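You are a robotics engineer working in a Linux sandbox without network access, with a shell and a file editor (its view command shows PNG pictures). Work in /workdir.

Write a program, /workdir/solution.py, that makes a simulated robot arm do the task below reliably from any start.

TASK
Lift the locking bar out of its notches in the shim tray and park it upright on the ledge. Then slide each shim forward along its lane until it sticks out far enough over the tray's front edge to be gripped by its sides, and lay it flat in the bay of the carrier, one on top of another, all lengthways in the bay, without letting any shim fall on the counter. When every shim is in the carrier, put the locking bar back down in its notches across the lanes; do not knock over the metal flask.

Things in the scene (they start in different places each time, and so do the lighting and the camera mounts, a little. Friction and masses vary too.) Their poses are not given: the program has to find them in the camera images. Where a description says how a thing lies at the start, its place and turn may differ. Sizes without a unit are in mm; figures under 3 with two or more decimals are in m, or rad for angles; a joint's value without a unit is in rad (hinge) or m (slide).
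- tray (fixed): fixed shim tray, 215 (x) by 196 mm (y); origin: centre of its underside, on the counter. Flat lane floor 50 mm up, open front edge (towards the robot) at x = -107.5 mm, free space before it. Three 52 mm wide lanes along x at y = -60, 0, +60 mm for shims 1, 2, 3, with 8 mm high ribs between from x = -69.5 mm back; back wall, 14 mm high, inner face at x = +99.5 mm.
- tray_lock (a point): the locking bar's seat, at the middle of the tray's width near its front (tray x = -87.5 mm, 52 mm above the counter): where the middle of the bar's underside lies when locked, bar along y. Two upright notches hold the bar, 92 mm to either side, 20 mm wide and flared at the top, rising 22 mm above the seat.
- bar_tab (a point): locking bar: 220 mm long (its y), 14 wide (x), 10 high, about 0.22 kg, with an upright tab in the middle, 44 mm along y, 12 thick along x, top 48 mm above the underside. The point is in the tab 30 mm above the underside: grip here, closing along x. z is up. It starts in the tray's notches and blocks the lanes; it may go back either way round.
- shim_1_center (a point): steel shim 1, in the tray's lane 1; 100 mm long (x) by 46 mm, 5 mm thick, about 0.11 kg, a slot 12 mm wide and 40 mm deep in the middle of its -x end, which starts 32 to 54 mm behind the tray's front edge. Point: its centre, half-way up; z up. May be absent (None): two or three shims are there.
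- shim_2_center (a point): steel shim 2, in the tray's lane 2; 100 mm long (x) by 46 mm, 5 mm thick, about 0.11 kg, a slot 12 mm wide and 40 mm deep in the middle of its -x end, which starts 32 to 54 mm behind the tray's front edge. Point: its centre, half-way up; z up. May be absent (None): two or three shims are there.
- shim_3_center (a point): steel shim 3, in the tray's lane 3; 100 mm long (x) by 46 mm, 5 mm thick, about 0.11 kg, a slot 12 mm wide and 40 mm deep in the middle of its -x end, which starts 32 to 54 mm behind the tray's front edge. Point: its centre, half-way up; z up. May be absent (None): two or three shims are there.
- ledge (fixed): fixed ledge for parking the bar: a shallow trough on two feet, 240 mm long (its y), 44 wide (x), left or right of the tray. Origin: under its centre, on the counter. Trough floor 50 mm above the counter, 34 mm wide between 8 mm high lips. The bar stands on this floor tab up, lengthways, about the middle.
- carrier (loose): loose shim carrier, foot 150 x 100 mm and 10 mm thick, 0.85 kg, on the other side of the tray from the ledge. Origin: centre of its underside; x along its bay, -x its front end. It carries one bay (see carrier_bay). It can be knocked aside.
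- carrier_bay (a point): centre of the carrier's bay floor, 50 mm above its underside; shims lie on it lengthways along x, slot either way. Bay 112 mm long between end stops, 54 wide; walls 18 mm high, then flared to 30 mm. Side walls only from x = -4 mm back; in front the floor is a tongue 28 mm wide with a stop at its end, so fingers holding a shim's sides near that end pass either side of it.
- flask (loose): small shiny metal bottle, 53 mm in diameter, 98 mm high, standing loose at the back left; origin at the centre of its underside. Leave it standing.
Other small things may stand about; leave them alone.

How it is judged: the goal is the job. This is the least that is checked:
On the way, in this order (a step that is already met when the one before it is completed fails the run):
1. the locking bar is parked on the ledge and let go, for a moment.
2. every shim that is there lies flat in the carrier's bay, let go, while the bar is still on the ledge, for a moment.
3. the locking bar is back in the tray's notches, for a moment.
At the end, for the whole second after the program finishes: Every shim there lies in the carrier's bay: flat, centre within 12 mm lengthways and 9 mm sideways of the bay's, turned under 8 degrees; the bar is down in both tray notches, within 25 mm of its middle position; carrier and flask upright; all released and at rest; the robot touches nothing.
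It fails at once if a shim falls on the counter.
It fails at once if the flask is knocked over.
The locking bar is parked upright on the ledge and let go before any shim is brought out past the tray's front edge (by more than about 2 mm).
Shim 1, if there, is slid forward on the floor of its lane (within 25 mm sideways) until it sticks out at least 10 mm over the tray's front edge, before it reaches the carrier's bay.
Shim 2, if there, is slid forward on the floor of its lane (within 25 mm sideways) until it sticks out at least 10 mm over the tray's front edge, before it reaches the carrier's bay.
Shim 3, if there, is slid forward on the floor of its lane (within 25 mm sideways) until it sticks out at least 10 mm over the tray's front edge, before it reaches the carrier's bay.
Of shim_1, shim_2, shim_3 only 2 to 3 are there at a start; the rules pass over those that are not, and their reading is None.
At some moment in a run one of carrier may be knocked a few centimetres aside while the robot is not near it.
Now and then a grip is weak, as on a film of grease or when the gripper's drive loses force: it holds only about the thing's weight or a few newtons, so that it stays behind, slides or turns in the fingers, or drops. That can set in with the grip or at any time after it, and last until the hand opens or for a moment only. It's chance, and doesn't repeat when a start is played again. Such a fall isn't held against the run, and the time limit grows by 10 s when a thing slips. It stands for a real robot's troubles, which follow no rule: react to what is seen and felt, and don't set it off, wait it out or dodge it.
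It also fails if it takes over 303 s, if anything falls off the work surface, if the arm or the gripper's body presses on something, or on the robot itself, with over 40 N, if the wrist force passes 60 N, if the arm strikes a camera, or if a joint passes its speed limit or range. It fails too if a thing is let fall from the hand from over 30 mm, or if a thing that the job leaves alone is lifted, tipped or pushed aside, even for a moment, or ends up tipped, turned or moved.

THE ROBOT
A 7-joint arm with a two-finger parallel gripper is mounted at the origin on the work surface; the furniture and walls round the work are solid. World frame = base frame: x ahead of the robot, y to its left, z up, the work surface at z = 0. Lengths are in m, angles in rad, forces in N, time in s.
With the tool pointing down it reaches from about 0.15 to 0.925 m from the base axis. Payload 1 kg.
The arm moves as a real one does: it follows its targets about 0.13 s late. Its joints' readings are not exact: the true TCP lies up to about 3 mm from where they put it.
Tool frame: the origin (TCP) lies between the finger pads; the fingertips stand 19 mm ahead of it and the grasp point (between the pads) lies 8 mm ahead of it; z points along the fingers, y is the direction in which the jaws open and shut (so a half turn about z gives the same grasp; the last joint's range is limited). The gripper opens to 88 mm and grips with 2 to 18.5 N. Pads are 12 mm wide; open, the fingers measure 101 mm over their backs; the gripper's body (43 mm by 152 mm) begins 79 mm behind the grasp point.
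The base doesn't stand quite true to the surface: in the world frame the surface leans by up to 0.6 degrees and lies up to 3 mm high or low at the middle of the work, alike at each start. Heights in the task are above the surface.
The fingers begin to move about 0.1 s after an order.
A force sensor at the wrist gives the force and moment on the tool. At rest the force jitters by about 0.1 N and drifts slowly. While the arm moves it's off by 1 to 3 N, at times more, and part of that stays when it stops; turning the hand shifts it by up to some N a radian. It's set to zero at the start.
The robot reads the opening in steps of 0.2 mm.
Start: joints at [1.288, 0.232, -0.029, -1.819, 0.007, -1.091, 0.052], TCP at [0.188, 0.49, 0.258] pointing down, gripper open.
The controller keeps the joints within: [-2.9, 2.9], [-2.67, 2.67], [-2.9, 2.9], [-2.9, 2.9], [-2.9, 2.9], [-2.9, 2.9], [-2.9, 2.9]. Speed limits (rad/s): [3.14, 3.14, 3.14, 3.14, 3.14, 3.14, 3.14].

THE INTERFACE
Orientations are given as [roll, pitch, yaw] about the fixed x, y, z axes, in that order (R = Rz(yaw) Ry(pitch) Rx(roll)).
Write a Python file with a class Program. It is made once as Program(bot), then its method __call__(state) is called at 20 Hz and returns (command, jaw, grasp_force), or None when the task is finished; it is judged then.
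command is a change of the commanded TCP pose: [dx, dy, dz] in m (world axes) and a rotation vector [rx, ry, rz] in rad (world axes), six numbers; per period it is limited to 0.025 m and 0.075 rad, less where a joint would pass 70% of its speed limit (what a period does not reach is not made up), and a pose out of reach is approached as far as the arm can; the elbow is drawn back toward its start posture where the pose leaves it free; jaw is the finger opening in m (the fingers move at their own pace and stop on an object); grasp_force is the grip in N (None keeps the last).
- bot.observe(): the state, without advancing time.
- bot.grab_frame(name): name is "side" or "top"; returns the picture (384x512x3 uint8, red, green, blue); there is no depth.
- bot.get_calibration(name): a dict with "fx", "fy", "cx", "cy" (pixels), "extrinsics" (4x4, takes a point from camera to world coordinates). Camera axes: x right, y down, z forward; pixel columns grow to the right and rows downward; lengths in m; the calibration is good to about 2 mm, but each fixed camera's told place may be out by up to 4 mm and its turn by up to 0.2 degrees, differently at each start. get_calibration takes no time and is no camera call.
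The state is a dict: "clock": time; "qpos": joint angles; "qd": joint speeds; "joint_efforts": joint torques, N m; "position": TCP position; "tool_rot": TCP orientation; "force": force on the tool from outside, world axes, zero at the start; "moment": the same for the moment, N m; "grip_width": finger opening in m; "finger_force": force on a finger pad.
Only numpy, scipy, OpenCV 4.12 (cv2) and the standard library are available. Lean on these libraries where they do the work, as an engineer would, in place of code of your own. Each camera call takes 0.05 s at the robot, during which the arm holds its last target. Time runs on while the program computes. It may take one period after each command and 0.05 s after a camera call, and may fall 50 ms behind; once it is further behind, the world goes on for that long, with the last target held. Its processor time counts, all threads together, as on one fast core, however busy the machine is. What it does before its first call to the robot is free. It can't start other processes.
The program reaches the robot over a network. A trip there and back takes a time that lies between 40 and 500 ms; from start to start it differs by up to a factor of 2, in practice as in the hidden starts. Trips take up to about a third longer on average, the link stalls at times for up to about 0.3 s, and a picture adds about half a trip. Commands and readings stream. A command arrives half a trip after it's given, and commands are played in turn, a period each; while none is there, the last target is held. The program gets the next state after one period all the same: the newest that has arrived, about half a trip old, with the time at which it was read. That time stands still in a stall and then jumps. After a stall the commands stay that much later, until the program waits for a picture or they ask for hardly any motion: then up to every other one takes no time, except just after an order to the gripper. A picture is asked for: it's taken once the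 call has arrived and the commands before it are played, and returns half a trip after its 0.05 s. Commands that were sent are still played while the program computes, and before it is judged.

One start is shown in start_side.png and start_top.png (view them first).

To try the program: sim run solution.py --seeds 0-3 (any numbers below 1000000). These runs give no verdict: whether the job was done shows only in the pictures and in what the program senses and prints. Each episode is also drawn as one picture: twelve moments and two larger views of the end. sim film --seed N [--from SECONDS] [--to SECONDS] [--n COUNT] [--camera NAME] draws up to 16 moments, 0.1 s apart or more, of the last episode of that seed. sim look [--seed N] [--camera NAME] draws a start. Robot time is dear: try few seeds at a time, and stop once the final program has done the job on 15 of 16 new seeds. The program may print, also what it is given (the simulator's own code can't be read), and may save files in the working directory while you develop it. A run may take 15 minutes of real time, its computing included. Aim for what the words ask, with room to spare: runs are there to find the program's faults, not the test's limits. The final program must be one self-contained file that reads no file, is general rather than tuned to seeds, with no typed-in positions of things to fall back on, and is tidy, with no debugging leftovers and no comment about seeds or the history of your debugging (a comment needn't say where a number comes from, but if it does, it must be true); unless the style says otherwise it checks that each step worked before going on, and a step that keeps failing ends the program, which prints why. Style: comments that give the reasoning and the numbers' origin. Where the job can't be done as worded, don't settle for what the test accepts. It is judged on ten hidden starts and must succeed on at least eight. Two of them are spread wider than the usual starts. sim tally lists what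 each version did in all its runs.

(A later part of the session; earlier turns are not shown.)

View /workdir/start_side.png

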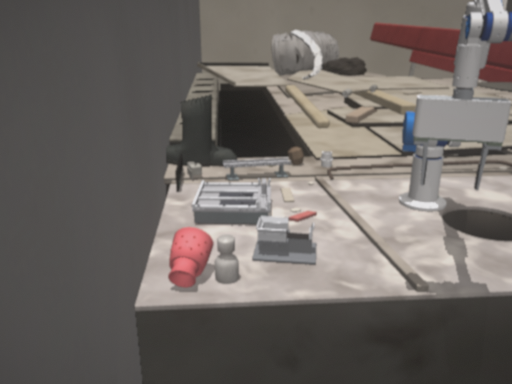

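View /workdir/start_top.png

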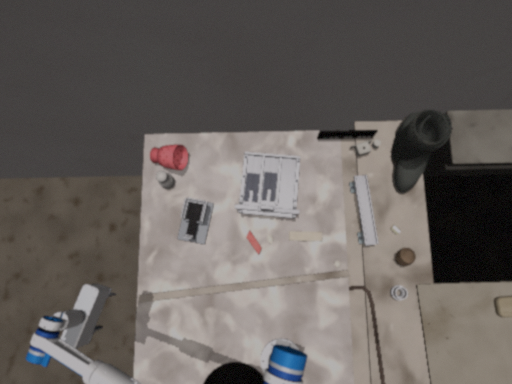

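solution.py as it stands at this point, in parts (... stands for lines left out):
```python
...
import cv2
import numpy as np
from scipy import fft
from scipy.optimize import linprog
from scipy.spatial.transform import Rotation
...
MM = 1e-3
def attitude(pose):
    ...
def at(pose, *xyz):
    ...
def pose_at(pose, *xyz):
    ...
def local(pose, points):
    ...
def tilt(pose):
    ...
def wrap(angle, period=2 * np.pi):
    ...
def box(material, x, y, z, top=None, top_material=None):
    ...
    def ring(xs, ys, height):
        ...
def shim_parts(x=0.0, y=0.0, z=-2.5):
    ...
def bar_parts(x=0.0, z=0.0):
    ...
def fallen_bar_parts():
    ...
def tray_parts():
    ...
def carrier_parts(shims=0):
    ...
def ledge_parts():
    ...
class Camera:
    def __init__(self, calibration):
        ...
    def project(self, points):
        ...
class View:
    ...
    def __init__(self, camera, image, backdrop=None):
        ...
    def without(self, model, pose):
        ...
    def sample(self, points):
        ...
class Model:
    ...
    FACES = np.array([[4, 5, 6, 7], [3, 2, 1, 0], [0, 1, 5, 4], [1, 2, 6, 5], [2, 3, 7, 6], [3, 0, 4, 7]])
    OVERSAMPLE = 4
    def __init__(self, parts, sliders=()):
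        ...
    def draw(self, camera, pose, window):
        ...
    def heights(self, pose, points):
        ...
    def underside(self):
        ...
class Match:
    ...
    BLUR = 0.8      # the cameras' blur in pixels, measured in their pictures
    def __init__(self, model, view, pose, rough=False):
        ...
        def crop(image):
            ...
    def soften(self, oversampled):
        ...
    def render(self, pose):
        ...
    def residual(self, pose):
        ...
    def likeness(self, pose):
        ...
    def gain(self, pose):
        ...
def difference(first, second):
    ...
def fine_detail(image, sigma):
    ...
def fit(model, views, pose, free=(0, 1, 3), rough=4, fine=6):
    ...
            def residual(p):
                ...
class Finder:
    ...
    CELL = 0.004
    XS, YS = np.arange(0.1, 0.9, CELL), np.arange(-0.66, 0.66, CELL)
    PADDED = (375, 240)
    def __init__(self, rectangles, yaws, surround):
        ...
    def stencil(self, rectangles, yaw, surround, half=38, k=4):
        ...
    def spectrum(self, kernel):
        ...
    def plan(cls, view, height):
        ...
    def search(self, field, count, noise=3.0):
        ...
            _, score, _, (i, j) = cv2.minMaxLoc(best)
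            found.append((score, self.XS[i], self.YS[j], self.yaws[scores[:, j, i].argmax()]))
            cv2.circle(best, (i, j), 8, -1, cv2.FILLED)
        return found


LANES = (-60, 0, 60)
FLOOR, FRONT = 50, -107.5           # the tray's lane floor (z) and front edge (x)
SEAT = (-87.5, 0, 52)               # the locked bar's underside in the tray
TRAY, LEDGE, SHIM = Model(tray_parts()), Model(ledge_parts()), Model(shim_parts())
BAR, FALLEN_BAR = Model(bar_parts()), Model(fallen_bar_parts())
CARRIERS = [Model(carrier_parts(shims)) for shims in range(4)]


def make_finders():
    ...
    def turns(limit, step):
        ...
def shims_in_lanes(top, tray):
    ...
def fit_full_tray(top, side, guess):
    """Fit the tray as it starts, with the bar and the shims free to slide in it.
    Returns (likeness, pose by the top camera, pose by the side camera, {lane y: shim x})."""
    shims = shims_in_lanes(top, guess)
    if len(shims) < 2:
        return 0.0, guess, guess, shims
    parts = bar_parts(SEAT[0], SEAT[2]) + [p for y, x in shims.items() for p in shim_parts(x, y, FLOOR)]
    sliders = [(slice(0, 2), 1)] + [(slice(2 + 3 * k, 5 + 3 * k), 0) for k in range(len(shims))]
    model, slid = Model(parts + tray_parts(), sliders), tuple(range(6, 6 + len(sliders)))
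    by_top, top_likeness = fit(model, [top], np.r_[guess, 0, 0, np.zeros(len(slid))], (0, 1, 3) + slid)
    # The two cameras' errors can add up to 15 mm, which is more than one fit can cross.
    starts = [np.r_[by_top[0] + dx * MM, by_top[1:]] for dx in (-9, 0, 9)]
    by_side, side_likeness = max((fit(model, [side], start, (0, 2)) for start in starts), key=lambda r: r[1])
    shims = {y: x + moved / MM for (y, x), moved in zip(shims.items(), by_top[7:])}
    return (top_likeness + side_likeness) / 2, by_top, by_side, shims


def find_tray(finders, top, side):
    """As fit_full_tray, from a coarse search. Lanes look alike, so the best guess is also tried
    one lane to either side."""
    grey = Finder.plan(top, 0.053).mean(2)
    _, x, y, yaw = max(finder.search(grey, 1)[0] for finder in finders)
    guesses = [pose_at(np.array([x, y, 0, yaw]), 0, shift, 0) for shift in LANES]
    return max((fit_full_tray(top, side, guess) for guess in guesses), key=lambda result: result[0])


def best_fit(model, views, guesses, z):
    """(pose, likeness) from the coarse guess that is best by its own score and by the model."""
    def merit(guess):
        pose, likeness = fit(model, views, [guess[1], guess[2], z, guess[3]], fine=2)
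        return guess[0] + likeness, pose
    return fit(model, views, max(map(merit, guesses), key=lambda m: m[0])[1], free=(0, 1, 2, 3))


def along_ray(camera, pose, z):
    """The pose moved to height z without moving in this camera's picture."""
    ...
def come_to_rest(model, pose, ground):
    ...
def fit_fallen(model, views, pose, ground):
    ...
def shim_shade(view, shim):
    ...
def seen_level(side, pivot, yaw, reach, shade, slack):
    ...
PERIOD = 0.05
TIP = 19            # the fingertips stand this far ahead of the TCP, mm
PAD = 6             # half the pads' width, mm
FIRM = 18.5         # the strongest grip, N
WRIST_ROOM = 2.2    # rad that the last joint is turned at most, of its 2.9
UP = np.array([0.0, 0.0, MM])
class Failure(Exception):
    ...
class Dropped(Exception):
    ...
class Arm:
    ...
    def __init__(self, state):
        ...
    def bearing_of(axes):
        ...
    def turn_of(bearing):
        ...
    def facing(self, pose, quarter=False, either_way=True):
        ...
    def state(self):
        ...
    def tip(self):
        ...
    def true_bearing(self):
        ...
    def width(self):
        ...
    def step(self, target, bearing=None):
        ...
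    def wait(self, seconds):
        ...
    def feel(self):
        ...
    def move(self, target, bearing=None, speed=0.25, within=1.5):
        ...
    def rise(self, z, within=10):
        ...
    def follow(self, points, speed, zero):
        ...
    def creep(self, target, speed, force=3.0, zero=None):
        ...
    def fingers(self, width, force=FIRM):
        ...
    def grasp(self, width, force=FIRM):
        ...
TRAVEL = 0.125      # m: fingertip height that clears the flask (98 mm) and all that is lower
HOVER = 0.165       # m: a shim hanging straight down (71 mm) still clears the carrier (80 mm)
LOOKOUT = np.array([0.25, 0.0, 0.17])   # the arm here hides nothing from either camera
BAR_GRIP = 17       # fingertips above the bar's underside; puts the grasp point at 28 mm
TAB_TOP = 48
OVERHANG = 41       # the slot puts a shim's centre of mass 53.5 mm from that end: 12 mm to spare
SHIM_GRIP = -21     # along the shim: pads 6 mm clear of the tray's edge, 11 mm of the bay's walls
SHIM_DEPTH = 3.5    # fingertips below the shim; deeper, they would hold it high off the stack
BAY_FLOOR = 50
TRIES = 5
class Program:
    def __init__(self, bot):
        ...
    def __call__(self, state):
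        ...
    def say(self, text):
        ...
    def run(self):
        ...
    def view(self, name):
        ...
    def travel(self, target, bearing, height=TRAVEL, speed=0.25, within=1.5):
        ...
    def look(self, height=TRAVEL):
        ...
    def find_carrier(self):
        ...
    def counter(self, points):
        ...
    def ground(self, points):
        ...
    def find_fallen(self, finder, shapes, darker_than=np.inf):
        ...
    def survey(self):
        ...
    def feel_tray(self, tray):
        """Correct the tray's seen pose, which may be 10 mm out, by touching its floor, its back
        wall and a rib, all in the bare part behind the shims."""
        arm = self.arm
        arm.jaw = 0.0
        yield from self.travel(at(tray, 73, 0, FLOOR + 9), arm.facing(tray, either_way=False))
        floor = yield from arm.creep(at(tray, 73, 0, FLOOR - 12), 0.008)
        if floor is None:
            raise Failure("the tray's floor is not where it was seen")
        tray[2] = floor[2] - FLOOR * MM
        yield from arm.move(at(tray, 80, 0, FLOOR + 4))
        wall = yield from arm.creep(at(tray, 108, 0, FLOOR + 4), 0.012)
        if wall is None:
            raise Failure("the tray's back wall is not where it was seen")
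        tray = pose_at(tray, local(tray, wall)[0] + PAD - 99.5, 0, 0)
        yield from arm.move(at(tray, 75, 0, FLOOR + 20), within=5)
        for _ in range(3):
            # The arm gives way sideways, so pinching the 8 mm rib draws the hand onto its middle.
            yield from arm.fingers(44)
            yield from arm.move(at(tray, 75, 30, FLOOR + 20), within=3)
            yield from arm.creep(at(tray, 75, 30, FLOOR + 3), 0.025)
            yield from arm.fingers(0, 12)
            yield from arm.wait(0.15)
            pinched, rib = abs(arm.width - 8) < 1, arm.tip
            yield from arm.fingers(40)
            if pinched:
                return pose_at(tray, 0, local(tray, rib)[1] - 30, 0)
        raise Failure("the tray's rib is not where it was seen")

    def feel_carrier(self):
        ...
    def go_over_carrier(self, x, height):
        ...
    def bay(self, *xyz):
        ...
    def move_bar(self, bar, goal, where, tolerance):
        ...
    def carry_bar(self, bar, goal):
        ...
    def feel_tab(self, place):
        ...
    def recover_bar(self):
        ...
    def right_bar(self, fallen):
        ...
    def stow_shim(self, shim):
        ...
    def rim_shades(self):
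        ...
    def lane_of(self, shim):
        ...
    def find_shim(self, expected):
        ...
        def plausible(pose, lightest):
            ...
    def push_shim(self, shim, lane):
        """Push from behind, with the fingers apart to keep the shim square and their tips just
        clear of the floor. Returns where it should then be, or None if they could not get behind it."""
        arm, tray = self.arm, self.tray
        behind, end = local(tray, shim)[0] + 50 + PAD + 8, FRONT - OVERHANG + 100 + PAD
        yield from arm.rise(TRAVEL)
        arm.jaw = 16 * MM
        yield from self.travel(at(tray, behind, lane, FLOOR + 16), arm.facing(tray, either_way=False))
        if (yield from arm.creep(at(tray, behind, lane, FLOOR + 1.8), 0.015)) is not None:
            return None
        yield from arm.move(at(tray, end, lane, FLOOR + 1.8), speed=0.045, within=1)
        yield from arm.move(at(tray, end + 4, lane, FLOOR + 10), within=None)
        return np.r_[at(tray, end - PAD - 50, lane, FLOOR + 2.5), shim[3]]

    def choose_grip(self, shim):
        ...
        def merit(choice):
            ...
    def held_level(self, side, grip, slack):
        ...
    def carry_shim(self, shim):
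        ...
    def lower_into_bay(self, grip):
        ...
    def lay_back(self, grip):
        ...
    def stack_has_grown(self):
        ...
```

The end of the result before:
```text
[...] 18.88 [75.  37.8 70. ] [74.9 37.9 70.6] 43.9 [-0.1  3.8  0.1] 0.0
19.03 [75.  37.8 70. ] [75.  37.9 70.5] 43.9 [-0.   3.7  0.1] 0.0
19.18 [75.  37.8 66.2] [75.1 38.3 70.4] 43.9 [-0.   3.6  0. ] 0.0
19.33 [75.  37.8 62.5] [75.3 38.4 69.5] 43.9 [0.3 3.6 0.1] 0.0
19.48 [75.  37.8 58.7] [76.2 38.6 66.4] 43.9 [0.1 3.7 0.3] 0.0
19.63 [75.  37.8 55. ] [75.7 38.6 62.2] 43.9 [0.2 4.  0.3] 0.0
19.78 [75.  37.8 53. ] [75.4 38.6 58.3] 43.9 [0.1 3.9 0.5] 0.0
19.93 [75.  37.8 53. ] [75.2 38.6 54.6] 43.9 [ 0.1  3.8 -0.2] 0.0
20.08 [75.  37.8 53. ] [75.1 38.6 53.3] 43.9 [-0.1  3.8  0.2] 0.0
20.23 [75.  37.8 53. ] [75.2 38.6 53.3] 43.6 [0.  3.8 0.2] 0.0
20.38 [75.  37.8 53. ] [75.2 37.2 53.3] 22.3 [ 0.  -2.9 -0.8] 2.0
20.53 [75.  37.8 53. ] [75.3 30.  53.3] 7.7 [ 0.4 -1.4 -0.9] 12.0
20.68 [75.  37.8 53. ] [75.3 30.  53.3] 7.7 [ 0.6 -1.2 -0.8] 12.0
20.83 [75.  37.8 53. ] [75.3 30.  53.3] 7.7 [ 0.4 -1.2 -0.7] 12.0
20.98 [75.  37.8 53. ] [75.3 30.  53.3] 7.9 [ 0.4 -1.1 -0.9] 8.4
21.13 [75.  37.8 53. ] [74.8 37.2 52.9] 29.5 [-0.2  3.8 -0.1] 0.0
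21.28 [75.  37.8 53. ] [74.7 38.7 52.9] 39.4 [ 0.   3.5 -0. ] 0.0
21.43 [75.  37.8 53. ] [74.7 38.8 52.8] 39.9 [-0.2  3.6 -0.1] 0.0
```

```bash
cd /workdir && cat > dev/q2.py <<'E'
import sys,pickle,numpy as np
sys.path.insert(0,'.')
from solution import *
np.set_printoptions(suppress=True,precision=1,linewidth=200)
d=pickle.load(open(f'data/run{sys.argv[1]}.pkl','rb')); tr=d['vars']['tray']; print(tr*[1e3,1e3,1e3,57.3])
cams={n:Camera(d['cal'][n]) for n in d['cal']}
P=d['pics']; print([(round(p[0],1),p[1]) for p in P[:12]])
F=make_finders()
top,side=View(cams['top'],P[0][2]),View(cams['side'],P[1][2])
for k in (2,4):
    if P[k][0]>12: break
    top.image=np.maximum(top.image,P[k][2]); side.image=np.maximum(side.image,P[k+1][2])
    l,a,b,s=find_tray(F['tray'],top,side); print(l,a*1e3,b[:3]*1e3,s)
print('shift',(P[-2][3]-cams['top'].eye)*1e3,(P[-1][3]-cams['side'].eye)*1e3)
def show(v,models):
    pix=v.camera.project(a[:3]+[0,0,.05]).astype(int); x0,y0=pix-[55,50]
    I=cv2.resize(v.image[y0:y0+100,x0:x0+110].astype(np.uint8),None,fx=7,fy=7,interpolation=cv2.INTER_CUBIC)[...,::-1].copy(); J=I.copy()
    for m,p in models:
        for c in m.corners:
            q=(v.camera.project(c[4:]@attitude(p).T+p[:3])-[x0,y0]+.5)*7
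            cv2.polylines(J,[q.astype(np.int32)],True,(0,255,0))
    return np.hstack([I,J])
M=lambda a:[(TRAY,a)]+[(SHIM,pose_at(a,x,y,52.5)) for y,x in s.items()]
cv2.imwrite('pics/im.png',np.vstack([show(top,M(a)),show(side,M(b))]))
E
python3 dev/q2.py 203
```

View /workdir/pics/im.png

```text
[608.3 -18.1  -3.8  -4.6]
[(0.0, 'top'), (0.0, 'side'), (3.8, 'top'), (3.8, 'side'), (8.1, 'top'), (8.1, 'side'), (25.1, 'side'), (27.6, 'top'), (27.6, 'side'), (30.8, 'side'), (64.9, 'top'), (64.9, 'side')]
0.7024454176425934 [623.7 -10.7   0.  -81.2   0.    0.   -9.3 -11.1 -11.4] [605.2 -10.7  -1.9] {-60: np.float64(-27.052243688176453), 0: np.float64(-26.861053604818963)}
0.7133281826972961 [623.7 -10.7   0.  -81.1   0.    0.   -9.2 -11.  -11.5] [604.7 -10.7  -1.9] {-60: np.float64(-27.01538505691635), 0: np.float64(-26.98685411724376)}
shift [-15.4  -7.4  -3.8] [ 3.6 -7.4 -1.9]
```

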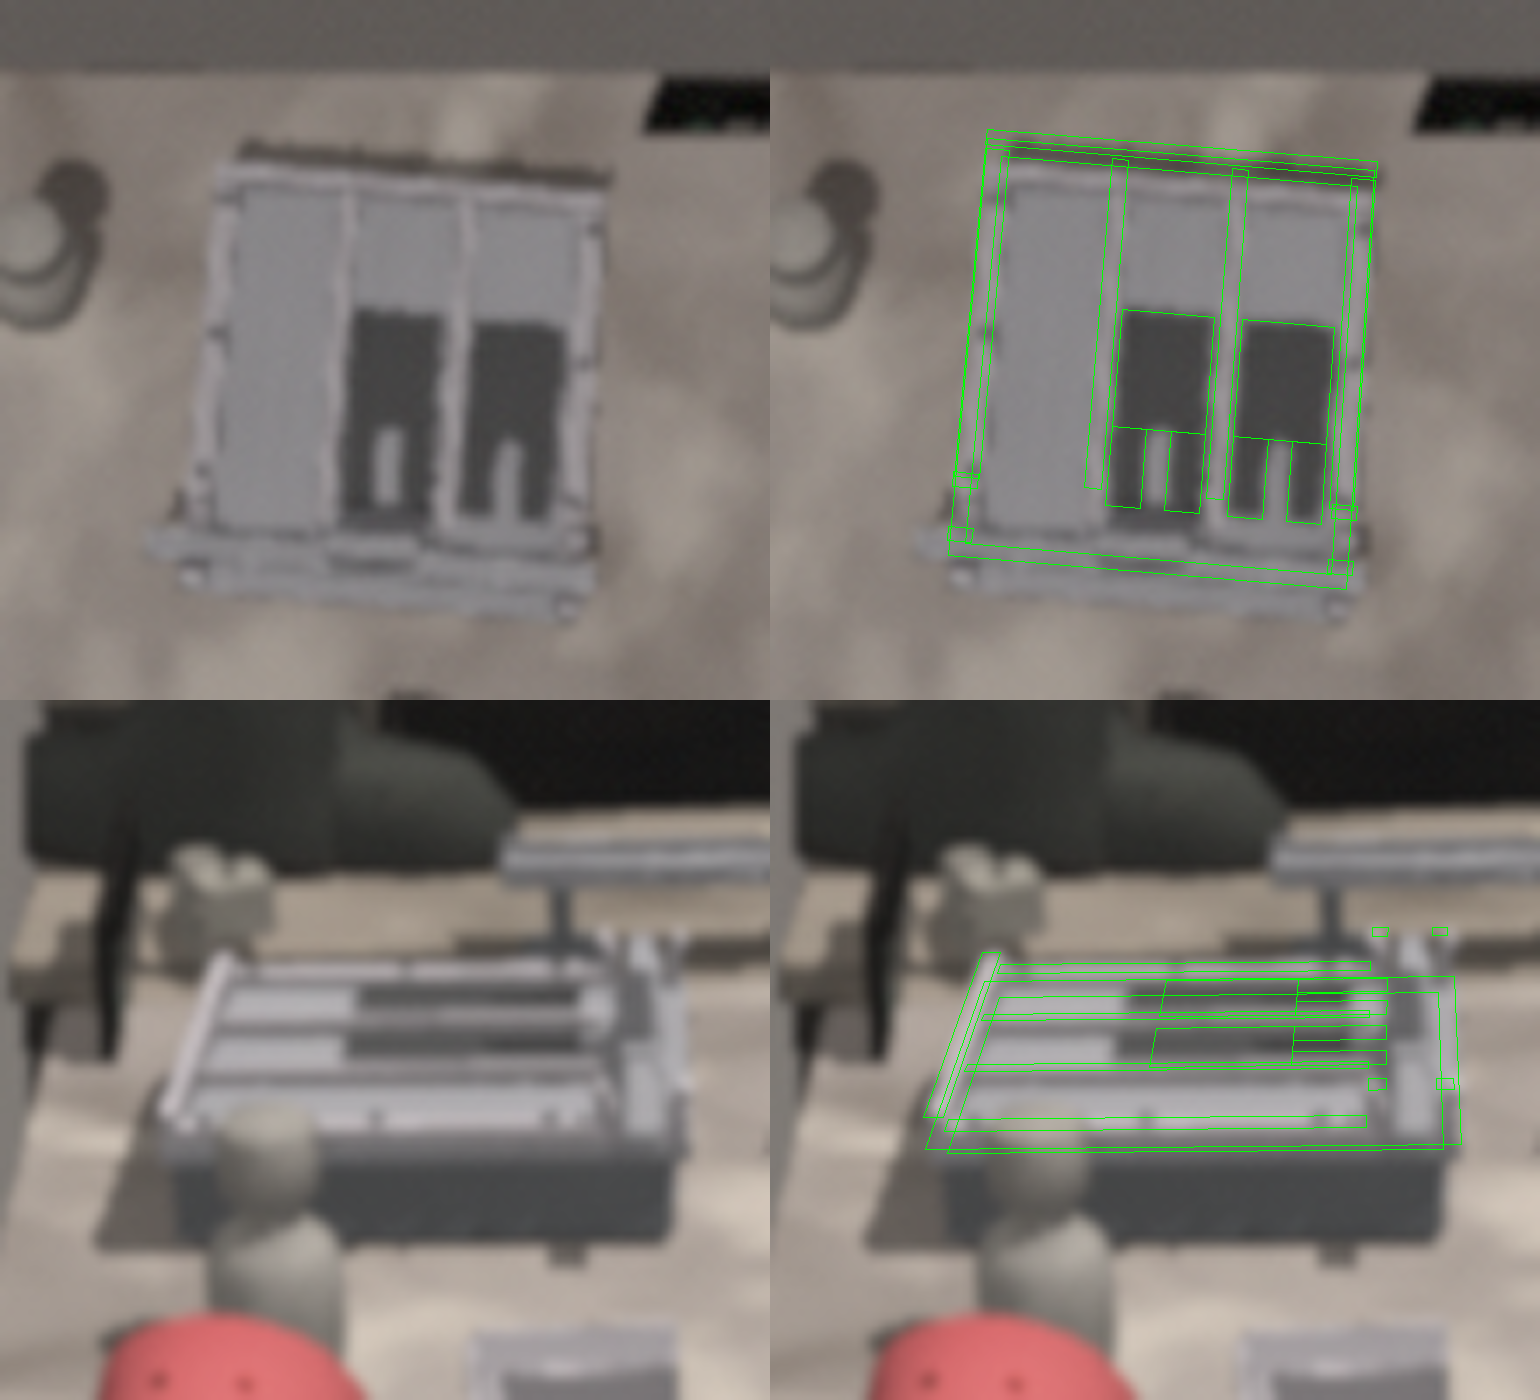

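```bash
cd /workdir && cat dev/t8.py; ls data | tr '\n' ' '; nproc
```

```text
import sys,pickle,time; sys.path.insert(0,'.')
from solution import *
import solution
np.set_printoptions(suppress=True,precision=1,linewidth=200)
F=make_finders(); f=lambda p:np.round(p[:4]*[1e3,1e3,1e3,57.3],1)
LK=[]; bf=solution.best_fit
def bf2(*a):
    r=bf(*a); LK.append(round(r[1],2)); return r
solution.best_fit=bf2
ft=solution.find_tray
def ft2(*a):
    r=ft(*a); LK.append(round(r[0],2)); P.bt=r[1]; P.bs=r[2]; return r
solution.find_tray=ft2
for i in range(int(sys.argv[1]),int(sys.argv[2])):
    d=pickle.load(open(f'data/s{i}.pkl','rb')); LK.clear()
    P=Program.__new__(Program); P.finders=F; P.carrier=None; P.stowed=0; P.say=lambda t:0
    P.cameras={n:Camera(d[n+'_cal']) for n in('top','side')}; P.view=lambda n:View(P.cameras[n],d[n][0])
    def feel(t):
        return np.r_[P.bt[:2],-.0035,t[3]]
        yield
    P.feel_tray=feel
    try: list(P.survey())
    except Failure as e: print(i,e,LK); continue
    print(i,LK,f(P.tray),f(P.bs-P.bt)[[0,2]],'bar %.1f'%(P.bt[6]*1e3),np.array([local(P.tray,s)[0] for s in P.waiting]),f(P.carrier),f(P.ledge))
    im=cv2.resize(d['top'][0],None,fx=3,fy=3,interpolation=cv2.INTER_CUBIC); cam=P.cameras['top']
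    def poly(p,x,y,z): cv2.polylines(im,[((cam.project(np.array([at(p,a*x,b*y,z) for a,b in((1,1),(1,-1),(-1,-1),(-1,1))]))+.5)*3).astype(np.int32)],True,(0,255,0))
    poly(P.tray,107,98,50); poly(P.carrier,56,27,50); poly(P.ledge,22,120,58)
    for s in P.waiting: poly(s,50,23,2)
    cv2.imwrite(f'pics/o{i}.png',cv2.resize(im[390:780,390:1200,::-1],None,fx=.6,fy=.6,interpolation=cv2.INTER_AREA))
exp1.pkl exp1p.pkl run0.pkl run1.pkl run10.pkl run106.pkl run11.pkl run110.pkl run111.pkl run112.pkl run117.pkl run12.pkl run123.pkl run128.pkl run13.pkl run132.pkl run133.pkl run136.pkl run14.pkl run15.pkl run16.pkl run17.pkl run18.pkl run19.pkl run2.pkl run20.pkl run203.pkl run21.pkl run22.pkl run23.pkl run24.pkl run25.pkl run3.pkl run4.pkl run5.pkl run6.pkl run7.pkl run8.pkl run9.pkl s0.pkl s1.pkl s10.pkl s100.pkl s101.pkl s102.pkl s103.pkl s104.pkl s105.pkl s106.pkl s107.pkl s108.pkl s109.pkl s11.pkl s110.pkl s111.pkl s112.pkl s113.pkl s114.pkl s115.pkl s116.pkl s117.pkl s118.pkl s119.pkl s12.pkl s120.pkl s121.pkl s122.pkl s123.pkl s124.pkl s125.pkl s126.pkl s127.pkl s128.pkl s129.pkl s13.pkl s130.pkl s131.pkl s132.pkl s133.pkl s134.pkl s135.pkl s136.pkl s137.pkl s138.pkl s139.pkl s14.pkl s15.pkl s2.pkl s3.pkl s4.pkl s5.pkl s6.pkl s7.pkl s8.pkl s9.pkl 4
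```

```bash
cd /workdir && cat > dev/q3.py <<'E'
import sys,pickle,glob,time,numpy as np
sys.path.insert(0,'.')
from solution import *
from multiprocessing import Pool
np.set_printoptions(suppress=True,precision=1,linewidth=200)
F=make_finders()
def load(f):
    d=pickle.load(open(f,'rb'))
    if 'pics' in d:
        P=d['pics']; return [View(Camera(d['cal'][n]),np.maximum(P[k][2],P[k+2][2])) for k,n in enumerate(('top','side'))]
    return [View(Camera(d[n+'_cal']),d[n][0]) for n in ('top','side')]
def go(f):
    top,side=load(f)
    l,a,b,s=find_tray(F['tray'],top,side)
    grey=Finder.plan(top,.053).mean(2); _,x,y,yaw=max(fi.search(grey,1)[0] for fi in F['tray'])
    out='%s l %.2f coarse %s side %.1f |'%(f,l,local(a,np.array([x,y,0]))[:2],(b[0]-a[0])*1e3)
    for dx in (-18,-12,-6,0,6,12,18):
        g=pose_at(a[:4],dx,0,0); sh=shims_in_lanes(top,g)
        if len(sh)<2: out+='    --     '; continue
        parts = bar_parts(SEAT[0], SEAT[2]) + [p for y, x in sh.items() for p in shim_parts(x, y, FLOOR)]
        sliders = [(slice(0, 2), 1)] + [(slice(2 + 3 * k, 5 + 3 * k), 0) for k in range(len(sh))]
        model, slid = Model(parts + tray_parts(), sliders), tuple(range(6, 6 + len(sliders)))
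        p,lk=fit(model,[top],np.r_[g,0,0,np.zeros(len(slid))],(0,1,3)+slid)
        out+=' %5.1f:%.2f'%(local(a,p)[0],lk)
    return out
if __name__=='__main__':
    fs=['data/run203.pkl']+sorted(glob.glob('data/s1[0-3]?.pkl'))+['data/run%d.pkl'%i for i in (21,22,23,24,25)]
    for o in Pool(4).imap(go,fs): print(o,flush=True)
E
OMP_NUM_THREADS=1 OPENBLAS_NUM_THREADS=1 python3 dev/q3.py
```

```text
data/run203.pkl l 0.70 coarse [-11.5  -2.3] side -18.5 | -17.2:0.82  -0.0:0.76   0.1:0.76   0.0:0.76   0.3:0.76   0.3:0.76    --     
data/s100.pkl l 0.84 coarse [ 4.4 -1.4] side 7.1 | -15.9:0.61  -5.0:0.62  -0.3:0.87  -0.0:0.87   0.0:0.87   0.1:0.87   0.3:0.87
data/s101.pkl l 0.86 coarse [ 4.2 -1.2] side 1.8 | -20.3:0.75  -0.0:0.89  -0.0:0.89  -0.0:0.89  -0.0:0.89  -0.0:0.89  17.5:0.75
data/s102.pkl l 0.85 coarse [ 6.  -1.4] side -2.5 | -21.0:0.63  -8.4:0.59  -2.8:0.74  -0.1:0.85  -0.4:0.85   0.0:0.86  13.6:0.71
data/s103.pkl l 0.83 coarse [ 7.4 -0.6] side 1.0 |    --       -0.0:0.84  -0.0:0.84  -0.0:0.84  -0.0:0.84  -0.0:0.84  17.1:0.72
data/s104.pkl l 0.84 coarse [3.7 1.1] side 4.6 | -20.7:0.68  -0.0:0.88   0.0:0.89   0.0:0.89   0.0:0.89   0.2:0.89   0.3:0.89
data/s105.pkl l 0.85 coarse [ 5.7 -0.3] side 0.5 |    --       -0.0:0.86  -0.0:0.86   0.0:0.86  -0.0:0.86   0.0:0.86    --     
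data/s106.pkl l 0.69 coarse [-0.6 -1.5] side 0.1 |  -0.3:0.64   0.0:0.64   0.0:0.64   0.2:0.64   0.5:0.64  13.8:0.52  16.6:0.46
data/s107.pkl l 0.86 coarse [ 8.5 57.4] side 5.0 |    --       -5.4:0.59   0.0:0.88  -0.0:0.88  -0.0:0.88   0.0:0.88   0.1:0.88
data/s108.pkl l 0.81 coarse [ 5.2 -1.5] side 4.6 | -20.9:0.71  -0.0:0.85  -0.0:0.85  -0.0:0.85   0.0:0.85   0.0:0.85   0.0:0.85
data/s109.pkl l 0.86 coarse [-10.2   0.8] side 3.3 | -21.9:0.74  -0.0:0.88   0.0:0.88   0.0:0.88  -0.0:0.88   0.0:0.88   0.0:0.88
data/s110.pkl l 0.87 coarse [ 6.3 -0.4] side 10.3 | -14.6:0.74  -6.2:0.68  -0.2:0.86  -0.1:0.86  -0.0:0.86   0.2:0.87   0.3:0.86
data/s111.pkl l 0.68 coarse [ 3.3 59. ] side 3.0 |   0.0:0.75  -0.0:0.75  -0.0:0.75   0.0:0.75  -0.0:0.75  14.1:0.70  16.5:0.68
data/s112.pkl l 0.86 coarse [0.3 1.7] side -2.4 | -20.4:0.75  -0.0:0.91   0.0:0.91   0.0:0.91  -0.0:0.91  -0.0:0.91  -0.0:0.91
data/s113.pkl l 0.87 coarse [ 7.1 -1. ] side 5.2 | -17.1:0.76   0.0:0.88  -0.0:0.88  -0.0:0.88   0.0:0.88  -0.0:0.88   0.0:0.88
data/s114.pkl l 0.88 coarse [ 6.1 -1.1] side 9.2 |    --       -0.0:0.87  -0.0:0.87  -0.0:0.87  -0.0:0.87  -0.0:0.87   0.0:0.87
data/s115.pkl l 0.87 coarse [5.9 0.1] side 2.4 | -18.1:0.79  -0.1:0.89  -0.1:0.89   0.0:0.89   0.0:0.90   0.0:0.90   0.6:0.81
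data/s116.pkl l 0.81 coarse [-11.5 -60.5] side 5.0 | -18.1:0.69 -18.2:0.69   0.1:0.84   0.4:0.83   1.5:0.87   1.5:0.88    --     
data/s117.pkl l 0.82 coarse [-3.8 -3.3] side 2.6 |   0.1:0.83   0.1:0.83   0.1:0.83   0.1:0.83   8.7:0.68  15.8:0.73  15.9:0.73
data/s118.pkl l 0.85 coarse [4.3 0.3] side 4.4 |   0.0:0.89   0.0:0.89   0.0:0.89  -0.0:0.89   0.0:0.89   0.0:0.89   0.0:0.89
data/s119.pkl l 0.85 coarse [2.6 1. ] side -2.0 | -25.9:0.70  -0.1:0.88  -0.1:0.88  -0.1:0.88   0.0:0.88   0.0:0.88   0.2:0.88
data/s120.pkl l 0.87 coarse [5.4 0.8] side 6.5 | -25.1:0.66  -0.0:0.89  -0.0:0.89  -0.0:0.89   0.0:0.89  -0.0:0.89   0.0:0.89
data/s121.pkl l 0.88 coarse [7.1 1. ] side 7.0 |    --        0.0:0.89   0.1:0.89   0.0:0.89   0.0:0.89   0.1:0.89   0.0:0.89
data/s122.pkl l 0.85 coarse [ 4.  -1.6] side 5.5 | -18.0:0.72  -0.1:0.89  -0.1:0.89   0.0:0.89   0.0:0.89   0.0:0.89   0.0:0.89
data/s123.pkl l 0.82 coarse [8.3 0.7] side -1.7 |    --       -0.5:0.78  -0.4:0.79  -0.2:0.79  -0.1:0.79  15.6:0.72  15.9:0.72
data/s124.pkl l 0.87 coarse [4.7 0.4] side -7.2 | -19.8:0.68  -6.5:0.65  -0.0:0.88  -0.2:0.87   0.1:0.88   0.2:0.88   1.6:0.86
data/s125.pkl l 0.85 coarse [  8.1 -61.3] side 2.4 |    --      -16.3:0.73  -0.0:0.86   0.0:0.86   0.0:0.86   0.0:0.86   0.3:0.86
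data/s126.pkl l 0.88 coarse [-6.1 -1.3] side 2.5 | -17.6:0.79  -4.9:0.72  -0.0:0.89  -0.0:0.89  -0.0:0.89  -0.0:0.89   0.5:0.88
data/s127.pkl l 0.88 coarse [ 3.2 -1.1] side 0.8 | -18.0:0.71  -0.0:0.90  -0.0:0.90  -0.0:0.90   0.0:0.90  -0.0:0.90   3.9:0.85
data/s128.pkl l 0.82 coarse [ 8.2 -1.1] side 5.6 |    --        0.1:0.86  -0.1:0.86   0.0:0.86  -0.2:0.86  -0.1:0.86  16.2:0.77
data/s129.pkl l 0.83 coarse [ 6.2 -0.8] side -0.3 | -10.7:0.51  -7.2:0.47  -2.8:0.68   0.1:0.86   0.1:0.86   0.5:0.86  15.7:0.68
data/s130.pkl l 0.85 coarse [-10.1   0.5] side 3.7 | -18.1:0.74  -0.0:0.88   0.0:0.88  -0.0:0.88   0.0:0.88   0.0:0.88   0.3:0.88
data/s131.pkl l 0.85 coarse [8.6 0.3] side 0.7 |    --       -8.6:0.43  -0.1:0.85   0.0:0.85  -0.0:0.85  -0.0:0.85  15.9:0.67
data/s132.pkl l 0.86 coarse [ 3.5 -1.1] side -1.9 |   0.1:0.88   0.1:0.88   0.1:0.88   0.1:0.88   0.0:0.88  19.7:0.68  20.2:0.67
data/s133.pkl l 0.82 coarse [7.4 0.7] side -2.7 | -26.3:0.70   0.0:0.86   0.0:0.86   0.0:0.86   0.0:0.86   0.0:0.86   0.0:0.86
data/s134.pkl l 0.86 coarse [-4.5 -1.9] side 1.6 |  -0.0:0.88   0.0:0.88   0.0:0.88   0.0:0.88   0.0:0.88  -0.0:0.88   0.0:0.88
data/s135.pkl l 0.87 coarse [ 6.2 -1. ] side 4.4 |    --        0.0:0.88   0.0:0.88   0.0:0.88   0.0:0.88  -0.0:0.88    --     
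data/s136.pkl l 0.87 coarse [ 5.8 -1.6] side 0.5 |    --       -0.0:0.88  -0.0:0.88   0.0:0.88   0.0:0.88   0.0:0.88  -0.0:0.88
data/s137.pkl l 0.75 coarse [-10.9   1.7] side 8.6 | -25.3:0.71  -0.0:0.90  -0.0:0.89  -0.0:0.89  -0.0:0.89  -0.0:0.89  15.4:0.68
data/s138.pkl l 0.85 coarse [ 6.6 -1.7] side 1.7 |   0.2:0.79  -0.0:0.88  -0.0:0.88  -0.0:0.88   0.0:0.88   0.0:0.88   0.4:0.78
data/s139.pkl l 0.87 coarse [ 8.2 -1.6] side 2.1 |    --        0.0:0.89   0.0:0.89   0.0:0.89   0.0:0.89  -0.0:0.89   0.0:0.89
data/run21.pkl l 0.75 coarse [7.3 0.7] side -3.9 |    --       -2.2:0.67   0.2:0.77   0.1:0.76   0.2:0.76   0.5:0.78   3.0:0.82
data/run22.pkl l 0.00 coarse [ 0. 60.] side 0.0 |    --         --         --         --         --         --         --     
data/run23.pkl l 0.00 coarse [-0. 60.] side 0.0 |    --         --         --         --         --         --         --     
data/run24.pkl l 0.85 coarse [  4.3 -62.1] side 7.5 |    --       -3.1:0.69  -0.3:0.86  -0.1:0.87   0.0:0.87   0.1:0.87  17.0:0.70
data/run25.pkl l 0.83 coarse [ 1.6 -2.5] side 3.0 |  -5.7:0.68  -2.8:0.72  -1.0:0.78  -0.1:0.80   0.4:0.81   2.1:0.83  17.0:0.77
```

```bash
cd /workdir && python3 - <<'E'
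p='src/a_vision.py'; s=open(p).read()
a=s.index("def find_tray("); b=s.index("def best_fit")
s=s[:a]+'''def find_tray(finders, top, side):
    """As fit_full_tray, from a coarse search. Lanes look alike, so the guess is also tried one
    lane to either side. A band of shadow can pass for the back wall, which holds a fit about
    16 mm out lengthways, so the best is then tried that much forward and back."""
    grey = Finder.plan(top, 0.053).mean(2)
    _, x, y, yaw = max(finder.search(grey, 1)[0] for finder in finders)
    best = fit_full_tray(top, side, np.array([x, y, 0, yaw]))
    for shift in (np.array([0, 60, 0]), np.array([16, 0, 0])):
        others = [fit_full_tray(top, side, pose_at(best[1][:4], *shift * s)) for s in (-1, 1)]
        best = max([best] + others, key=lambda result: result[0])
    return best


'''+s[b:]
open(p,'w').write(s)
p='src/c_job.py'; s=open(p).read()
s=s.replace("""        behind, end = local(tray, shim)[0] + 50 + PAD + 8, FRONT - OVERHANG + 100 + PAD
""","""        behind = min(local(tray, shim)[0] + 50 + 16 + PAD, BACK - 2 - PAD)
        end = FRONT - OVERHANG + 100 + PAD
""")
s=s.replace("""0.015)) is not None:
            return None
""","""0.015)) is not None:
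            self.say("the fingers did not get behind the shim")
            return None
""")
s=s.replace("PAD - 99.5","PAD - BACK")
open(p,'w').write(s)
p='src/a_vision.py'; s=open(p).read()
s=s.replace("FLOOR, FRONT = 50, -107.5           # the tray's lane floor (z) and front edge (x)","FLOOR = 50                          # the tray's lane floor (z)\nFRONT, BACK = -107.5, 99.5          # its front edge and the inner face of its back wall (x)")
open(p,'w').write(s)
E
cat src/*.py > solution.py
cat > dev/q4.py <<'E'
from q3 import *
def go(f):
    top,side=load(f); t=time.process_time()
    l,a,b,s=find_tray(F['tray'],top,side)
    return '%s l %.2f side %.1f %s %.1fs'%(f,l,(b[0]-a[0])*1e3,np.array(list(s.values())),time.process_time()-t)
if __name__=='__main__':
    fs=['data/run203.pkl']+sorted(glob.glob('data/s*.pkl'))+['data/run%d.pkl'%i for i in (21,22,23,24,25)]
    for o in Pool(4).imap(go,fs): print(o,flush=True)
    for i in (21,22,23):
        print([(round(p[0],1),p[1]) for p in pickle.load(open(f'data/run{i}.pkl','rb'))['pics'][:6]])
E
OMP_NUM_THREADS=1 OPENBLAS_NUM_THREADS=1 python3 dev/q4.py
```

```text
data/run203.pkl l 0.78 side -2.3 [-9.6 -9.9] 3.0s
data/s0.pkl l 0.84 side -1.4 [-6.9 -6.6] 4.2s
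data/s1.pkl l 0.81 side 5.1 [-12.7 -21.5] 3.9s
data/s10.pkl l 0.87 side 2.6 [-7.4 -6.7] 1.8s
data/s100.pkl l 0.84 side 7.2 [-19.  -23.4  -9.5] 4.7s
data/s101.pkl l 0.86 side 1.8 [-12.3 -21.5] 3.6s
data/s102.pkl l 0.85 side -2.5 [ -3.1 -16.9 -22.6] 4.8s
data/s103.pkl l 0.83 side 1.0 [ -4.1 -13.9] 2.8s
data/s104.pkl l 0.85 side 4.3 [-10.4  -8.9 -16.9] 4.6s
data/s105.pkl l 0.85 side 0.5 [ -6.3 -22.2] 1.5s
data/s106.pkl l 0.69 side 0.0 [-10.4 -19.2] 3.9s
data/s107.pkl l 0.86 side 5.0 [-16.8  -4.7] 2.8s
data/s108.pkl l 0.81 side 4.6 [-16.5 -16.9] 3.8s
data/s109.pkl l 0.86 side 3.3 [-21.5 -22.8] 2.7s
data/s11.pkl l 0.81 side 16.7 [-7.3 -5.6] 3.2s
data/s110.pkl l 0.87 side 10.3 [ -9.1 -16.8 -12.1] 5.0s
data/s111.pkl l 0.68 side 3.0 [-15.6  -8.8] 3.9s
data/s112.pkl l 0.86 side -2.4 [-19.1  -5.4 -21.1] 5.3s
data/s113.pkl l 0.87 side 5.2 [-10.  -20.6] 3.7s
data/s114.pkl l 0.88 side 9.1 [ -6.2 -13.2  -7.7] 3.4s
data/s115.pkl l 0.87 side 2.1 [ -8.8 -22.9 -15.1] 5.3s
data/s116.pkl l 0.81 side 4.9 [-23.4 -23.8] 2.7s
data/s117.pkl l 0.82 side 2.6 [-16.1 -17.3] 4.0s
data/s118.pkl l 0.85 side 4.4 [-16.1 -11.  -14. ] 4.7s
data/s119.pkl l 0.85 side -2.1 [-13.5 -21.3] 3.7s
data/s12.pkl l 0.87 side 3.3 [ -6.7 -23.2 -15.4] 4.4s
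data/s120.pkl l 0.87 side 6.5 [ -4.3 -17.6 -11. ] 6.1s
data/s121.pkl l 0.88 side 7.0 [ -8.6 -15.1  -8.3] 4.8s
data/s122.pkl l 0.85 side 5.5 [-13.1 -12.   -9.6] 5.0s
data/s123.pkl l 0.82 side -1.7 [-6.8 -4.1] 3.4s
data/s124.pkl l 0.88 side -7.5 [ -6.6 -12.4 -16. ] 4.9s
data/s125.pkl l 0.85 side 2.4 [-4.3 -6.6] 2.1s
data/s126.pkl l 0.88 side 2.5 [-21.3 -19.3 -16. ] 4.3s
data/s127.pkl l 0.88 side 0.8 [-19.6  -5.5 -13.1] 4.9s
data/s128.pkl l 0.82 side 5.6 [-7.6 -4. ] 2.7s
data/s129.pkl l 0.83 side -0.3 [-17.8 -17.8] 4.1s
data/s13.pkl l 0.85 side -1.8 [-18.7 -13.2] 3.4s
data/s130.pkl l 0.85 side 3.7 [-23. -16.] 2.8s
data/s131.pkl l 0.85 side 0.7 [-9.8 -5.6] 3.6s
data/s132.pkl l 0.86 side -2.0 [ -8.8 -17.1] 2.6s
data/s133.pkl l 0.82 side -2.8 [-10.9  -5.1 -21.3] 4.1s
data/s134.pkl l 0.86 side 1.6 [-19.5 -18.9] 2.7s
data/s135.pkl l 0.87 side 4.3 [-22.4  -3.7] 3.0s
data/s136.pkl l 0.87 side 0.6 [-21.2  -7.4] 2.3s
data/s137.pkl l 0.83 side 8.7 [-23.3 -25.4  -5.8] 5.2s
data/s138.pkl l 0.85 side 1.7 [ -9.2 -24.7  -6. ] 5.7s
data/s139.pkl l 0.87 side 2.1 [ -5.5 -13.9  -4.6] 5.2s
data/s14.pkl l 0.83 side 8.1 [-19.9 -20.6 -13. ] 5.7s
data/s15.pkl l 0.87 side 0.1 [-14.4 -19.7  -9.6] 4.9s
data/s2.pkl l 0.86 side 4.1 [-19.5 -16.   -4.8] 5.0s
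data/s3.pkl l 0.88 side 0.8 [ -9.7 -18.9] 2.8s
data/s4.pkl l 0.87 side 8.4 [-4.6 -6.5] 2.7s
data/s5.pkl l 0.82 side 3.6 [-17.4 -22.5] 3.6s
data/s6.pkl l 0.87 side -0.2 [ -4.4 -13.5] 2.8s
data/s7.pkl l 0.86 side 1.1 [-19.8 -23.8] 3.6s
data/s8.pkl l 0.86 side 2.0 [-23.3 -21.8 -20. ] 4.8s
data/s9.pkl l 0.85 side 1.5 [-8.1 -3.3] 3.1s
data/run21.pkl l 0.78 side -5.5 [-9.3 -9.9] 2.9s
data/run22.pkl l 0.00 side 0.0 [-13.] 0.2s
data/run23.pkl l 0.00 side 0.0 [-17.] 0.1s
data/run24.pkl l 0.85 side 7.3 [-19.1  -9. ] 3.7s
data/run25.pkl l 0.83 side 3.0 [-21.1 -16.3 -10.4] 4.8s
[(0.0, 'top'), (0.0, 'side'), (48.7, 'top'), (48.7, 'side'), (56.4, 'side'), (60.3, 'side')]
[(0.0, 'top'), (0.0, 'side'), (46.4, 'top'), (46.4, 'side'), (54.2, 'side'), (58.1, 'side')]
[(0.0, 'top'), (0.0, 'side'), (45.5, 'top'), (45.5, 'side'), (52.7, 'side'), (56.4, 'side')]
```

```bash
cd /workdir && cat > dev/q5.py <<'E'
from q3 import *
import q3
print(q3.go(sys.argv[1]))
top,side=load(sys.argv[1]); l,a,b,s=find_tray(F['tray'],top,side)
def show(v,models):
    pix=v.camera.project(a[:3]+[0,0,.05]).astype(int); x0,y0=pix-[55,50]
    I=cv2.resize(v.image[y0:y0+100,x0:x0+110].astype(np.uint8),None,fx=7,fy=7,interpolation=cv2.INTER_CUBIC)[...,::-1].copy(); J=I.copy()
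    for m,p in models:
        for c in m.corners:
            q=(v.camera.project(c[4:]@attitude(p).T+p[:3])-[x0,y0]+.5)*7
            cv2.polylines(J,[q.astype(np.int32)],True,(0,255,0))
    return np.hstack([I,J])
M=lambda a:[(TRAY,a)]+[(SHIM,pose_at(a,x,y,52.5)) for y,x in s.items()]
cv2.imwrite('pics/im.png',np.vstack([show(top,M(a)),show(side,M(b))]))
E
python3 dev/q5.py data/s11.pkl; python3 - <<'E'
import pickle,numpy as np
d=pickle.load(open('/workdir/data/run11.pkl','rb'))
for n in ('top','side'): print(n,([p for p in d['pics'] if p[1]==n][-1][3]-np.array(d['cal'][n]['extrinsics'])[:3,3])*1e3)
E
```

View /workdir/pics/im.png

```text
data/s11.pkl l 0.81 coarse [ 7.1 -0.6] side 16.7 |    --       -1.2:0.76  -0.5:0.80  -0.2:0.80  -0.0:0.80   0.4:0.81  16.6:0.71
top [ 8.22553669 -1.13566282 -3.32349425]
side [-8.45836834 -1.13566282 -1.20387431]
```

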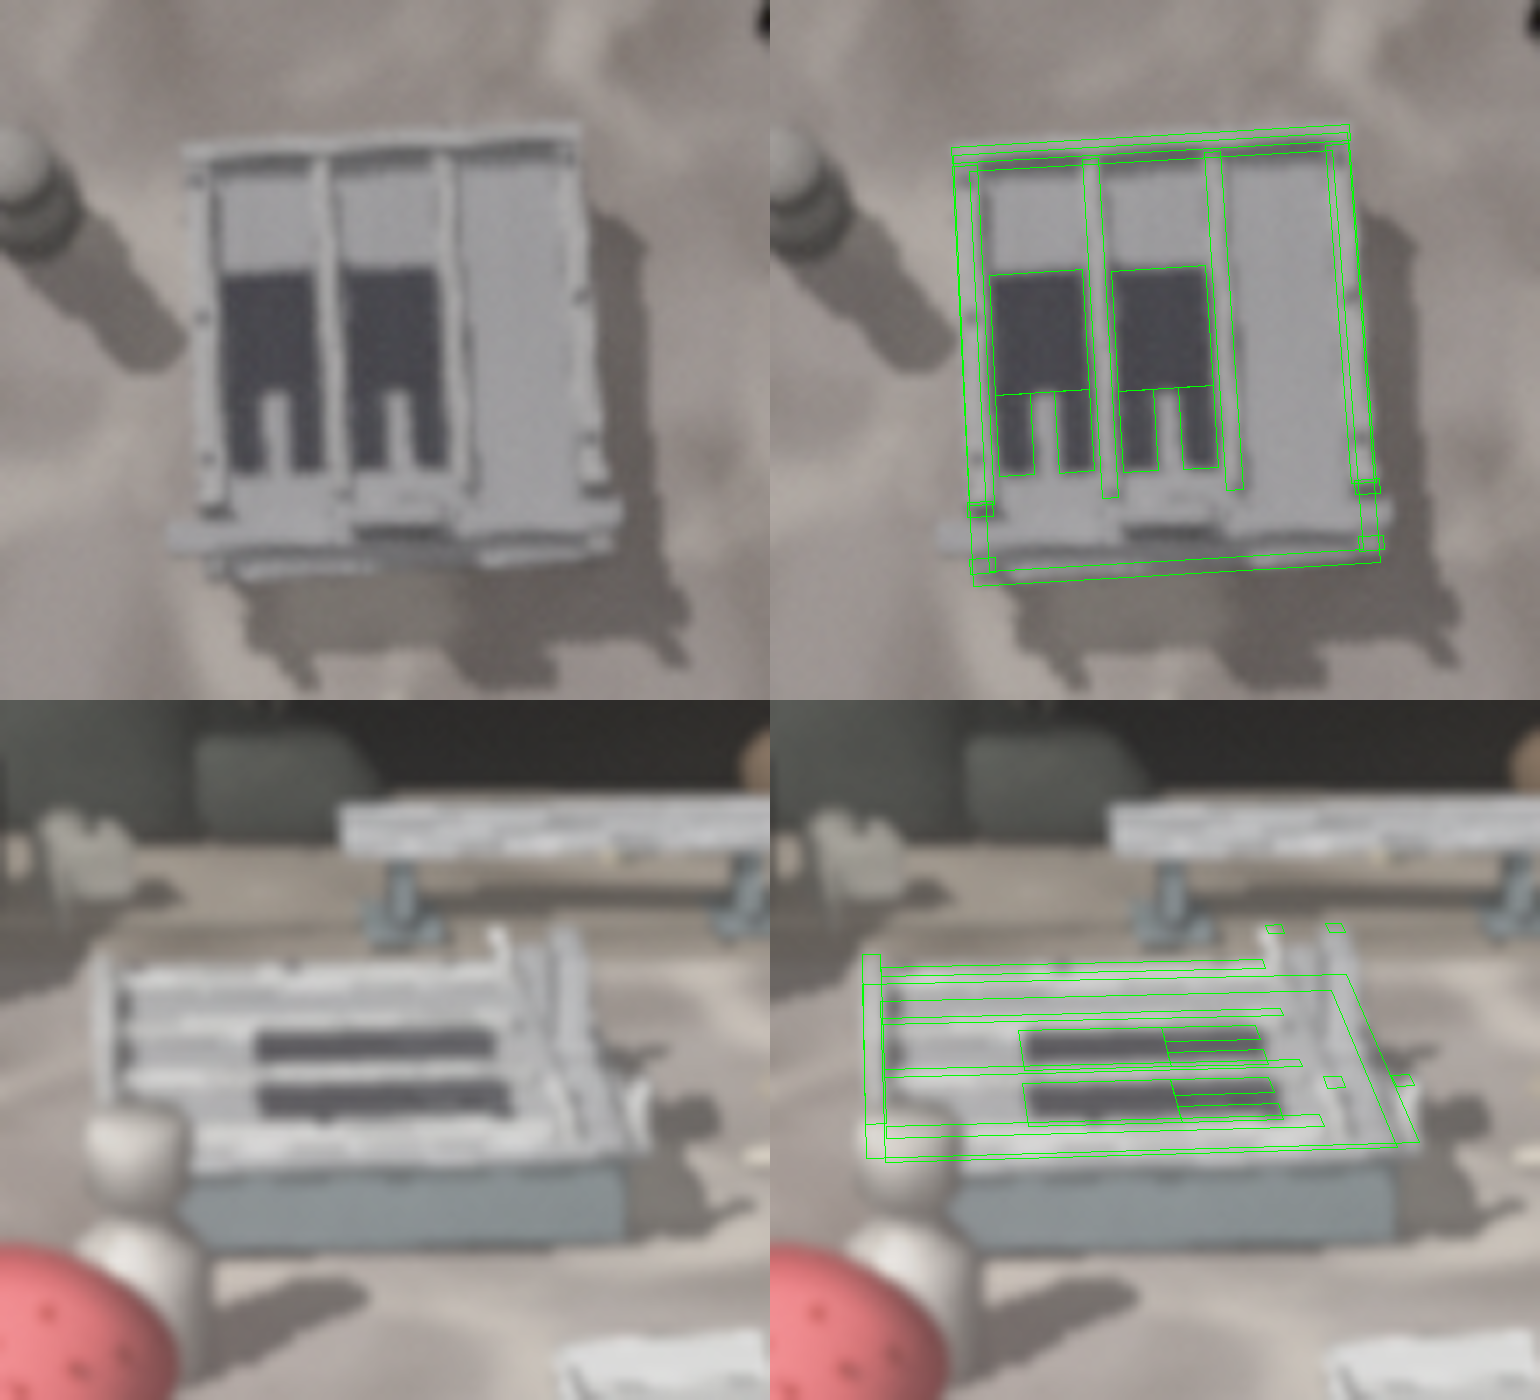

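```bash
cd /workdir && sed -i "s/can add up to 15 mm, which/can add up to 17 mm, which/" src/a_vision.py && cat src/*.py > solution.py && sim run solution.py --seeds 203-206
```

```text
seed 203: ran (143.32 s, 6.32 s of it while the program computed)
  peaks (forces smoothed over 0.04 s; joint_speed as a share of its limit): {'wrist_N': 10.69, 'joint_speed': 0.52}
  printed:
     23.0 s: found the tray with 2 shims, the carrier and the ledge
     28.9 s: the carrier has been moved
     59.2 s: the bar is on the ledge
     88.5 s: 1 in the bay
    119.5 s: 2 in the bay
    140.6 s: the bar is in its notches
    140.6 s: done
seed 204: ran (165.26 s, 7.2 s of it while the program computed)
  peaks (forces smoothed over 0.04 s; joint_speed as a share of its limit): {'wrist_N': 8.74, 'joint_speed': 0.49}
  printed:
     19.2 s: found the tray with 3 shims, the carrier and the ledge
     36.3 s: the bar stayed behind
     59.6 s: the bar is on the ledge
     68.7 s: the carrier has been moved
     87.5 s: 1 in the bay
    115.0 s: 2 in the bay
    142.2 s: 3 in the bay
    162.6 s: the bar is in its notches
    162.6 s: done
seed 205: ran (138.29 s, 6.53 s of it while the program computed)
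  peaks (forces smoothed over 0.04 s; joint_speed as a share of its limit): {'wrist_N': 10.46, 'joint_speed': 0.45}
  printed:
     23.4 s: found the tray with 2 shims, the carrier and the ledge
     55.6 s: the bar is on the ledge
     64.9 s: the carrier has been moved
     84.3 s: 1 in the bay
    114.5 s: 2 in the bay
    135.5 s: the bar is in its notches
    135.5 s: done
seed 206: ran (129.31 s, 4.53 s of it while the program computed)
  peaks (forces smoothed over 0.04 s; joint_speed as a share of its limit): {'wrist_N': 12.69, 'joint_speed': 0.44}
  printed:
     18.2 s: found the tray with 2 shims, the carrier and the ledge
     48.6 s: the bar is on the ledge
     58.1 s: the carrier has been moved
     77.2 s: 1 in the bay
    106.5 s: 2 in the bay
    126.6 s: the bar is in its notches
    126.6 s: done
seed 203 drawn, picture: /workdir/pics/film_116_203.png
seed 204 drawn, picture: /workdir/pics/film_116_204.png
seed 205 drawn, picture: /workdir/pics/film_116_205.png
seed 206 drawn, picture: /workdir/pics/film_116_206.png
4 run
```

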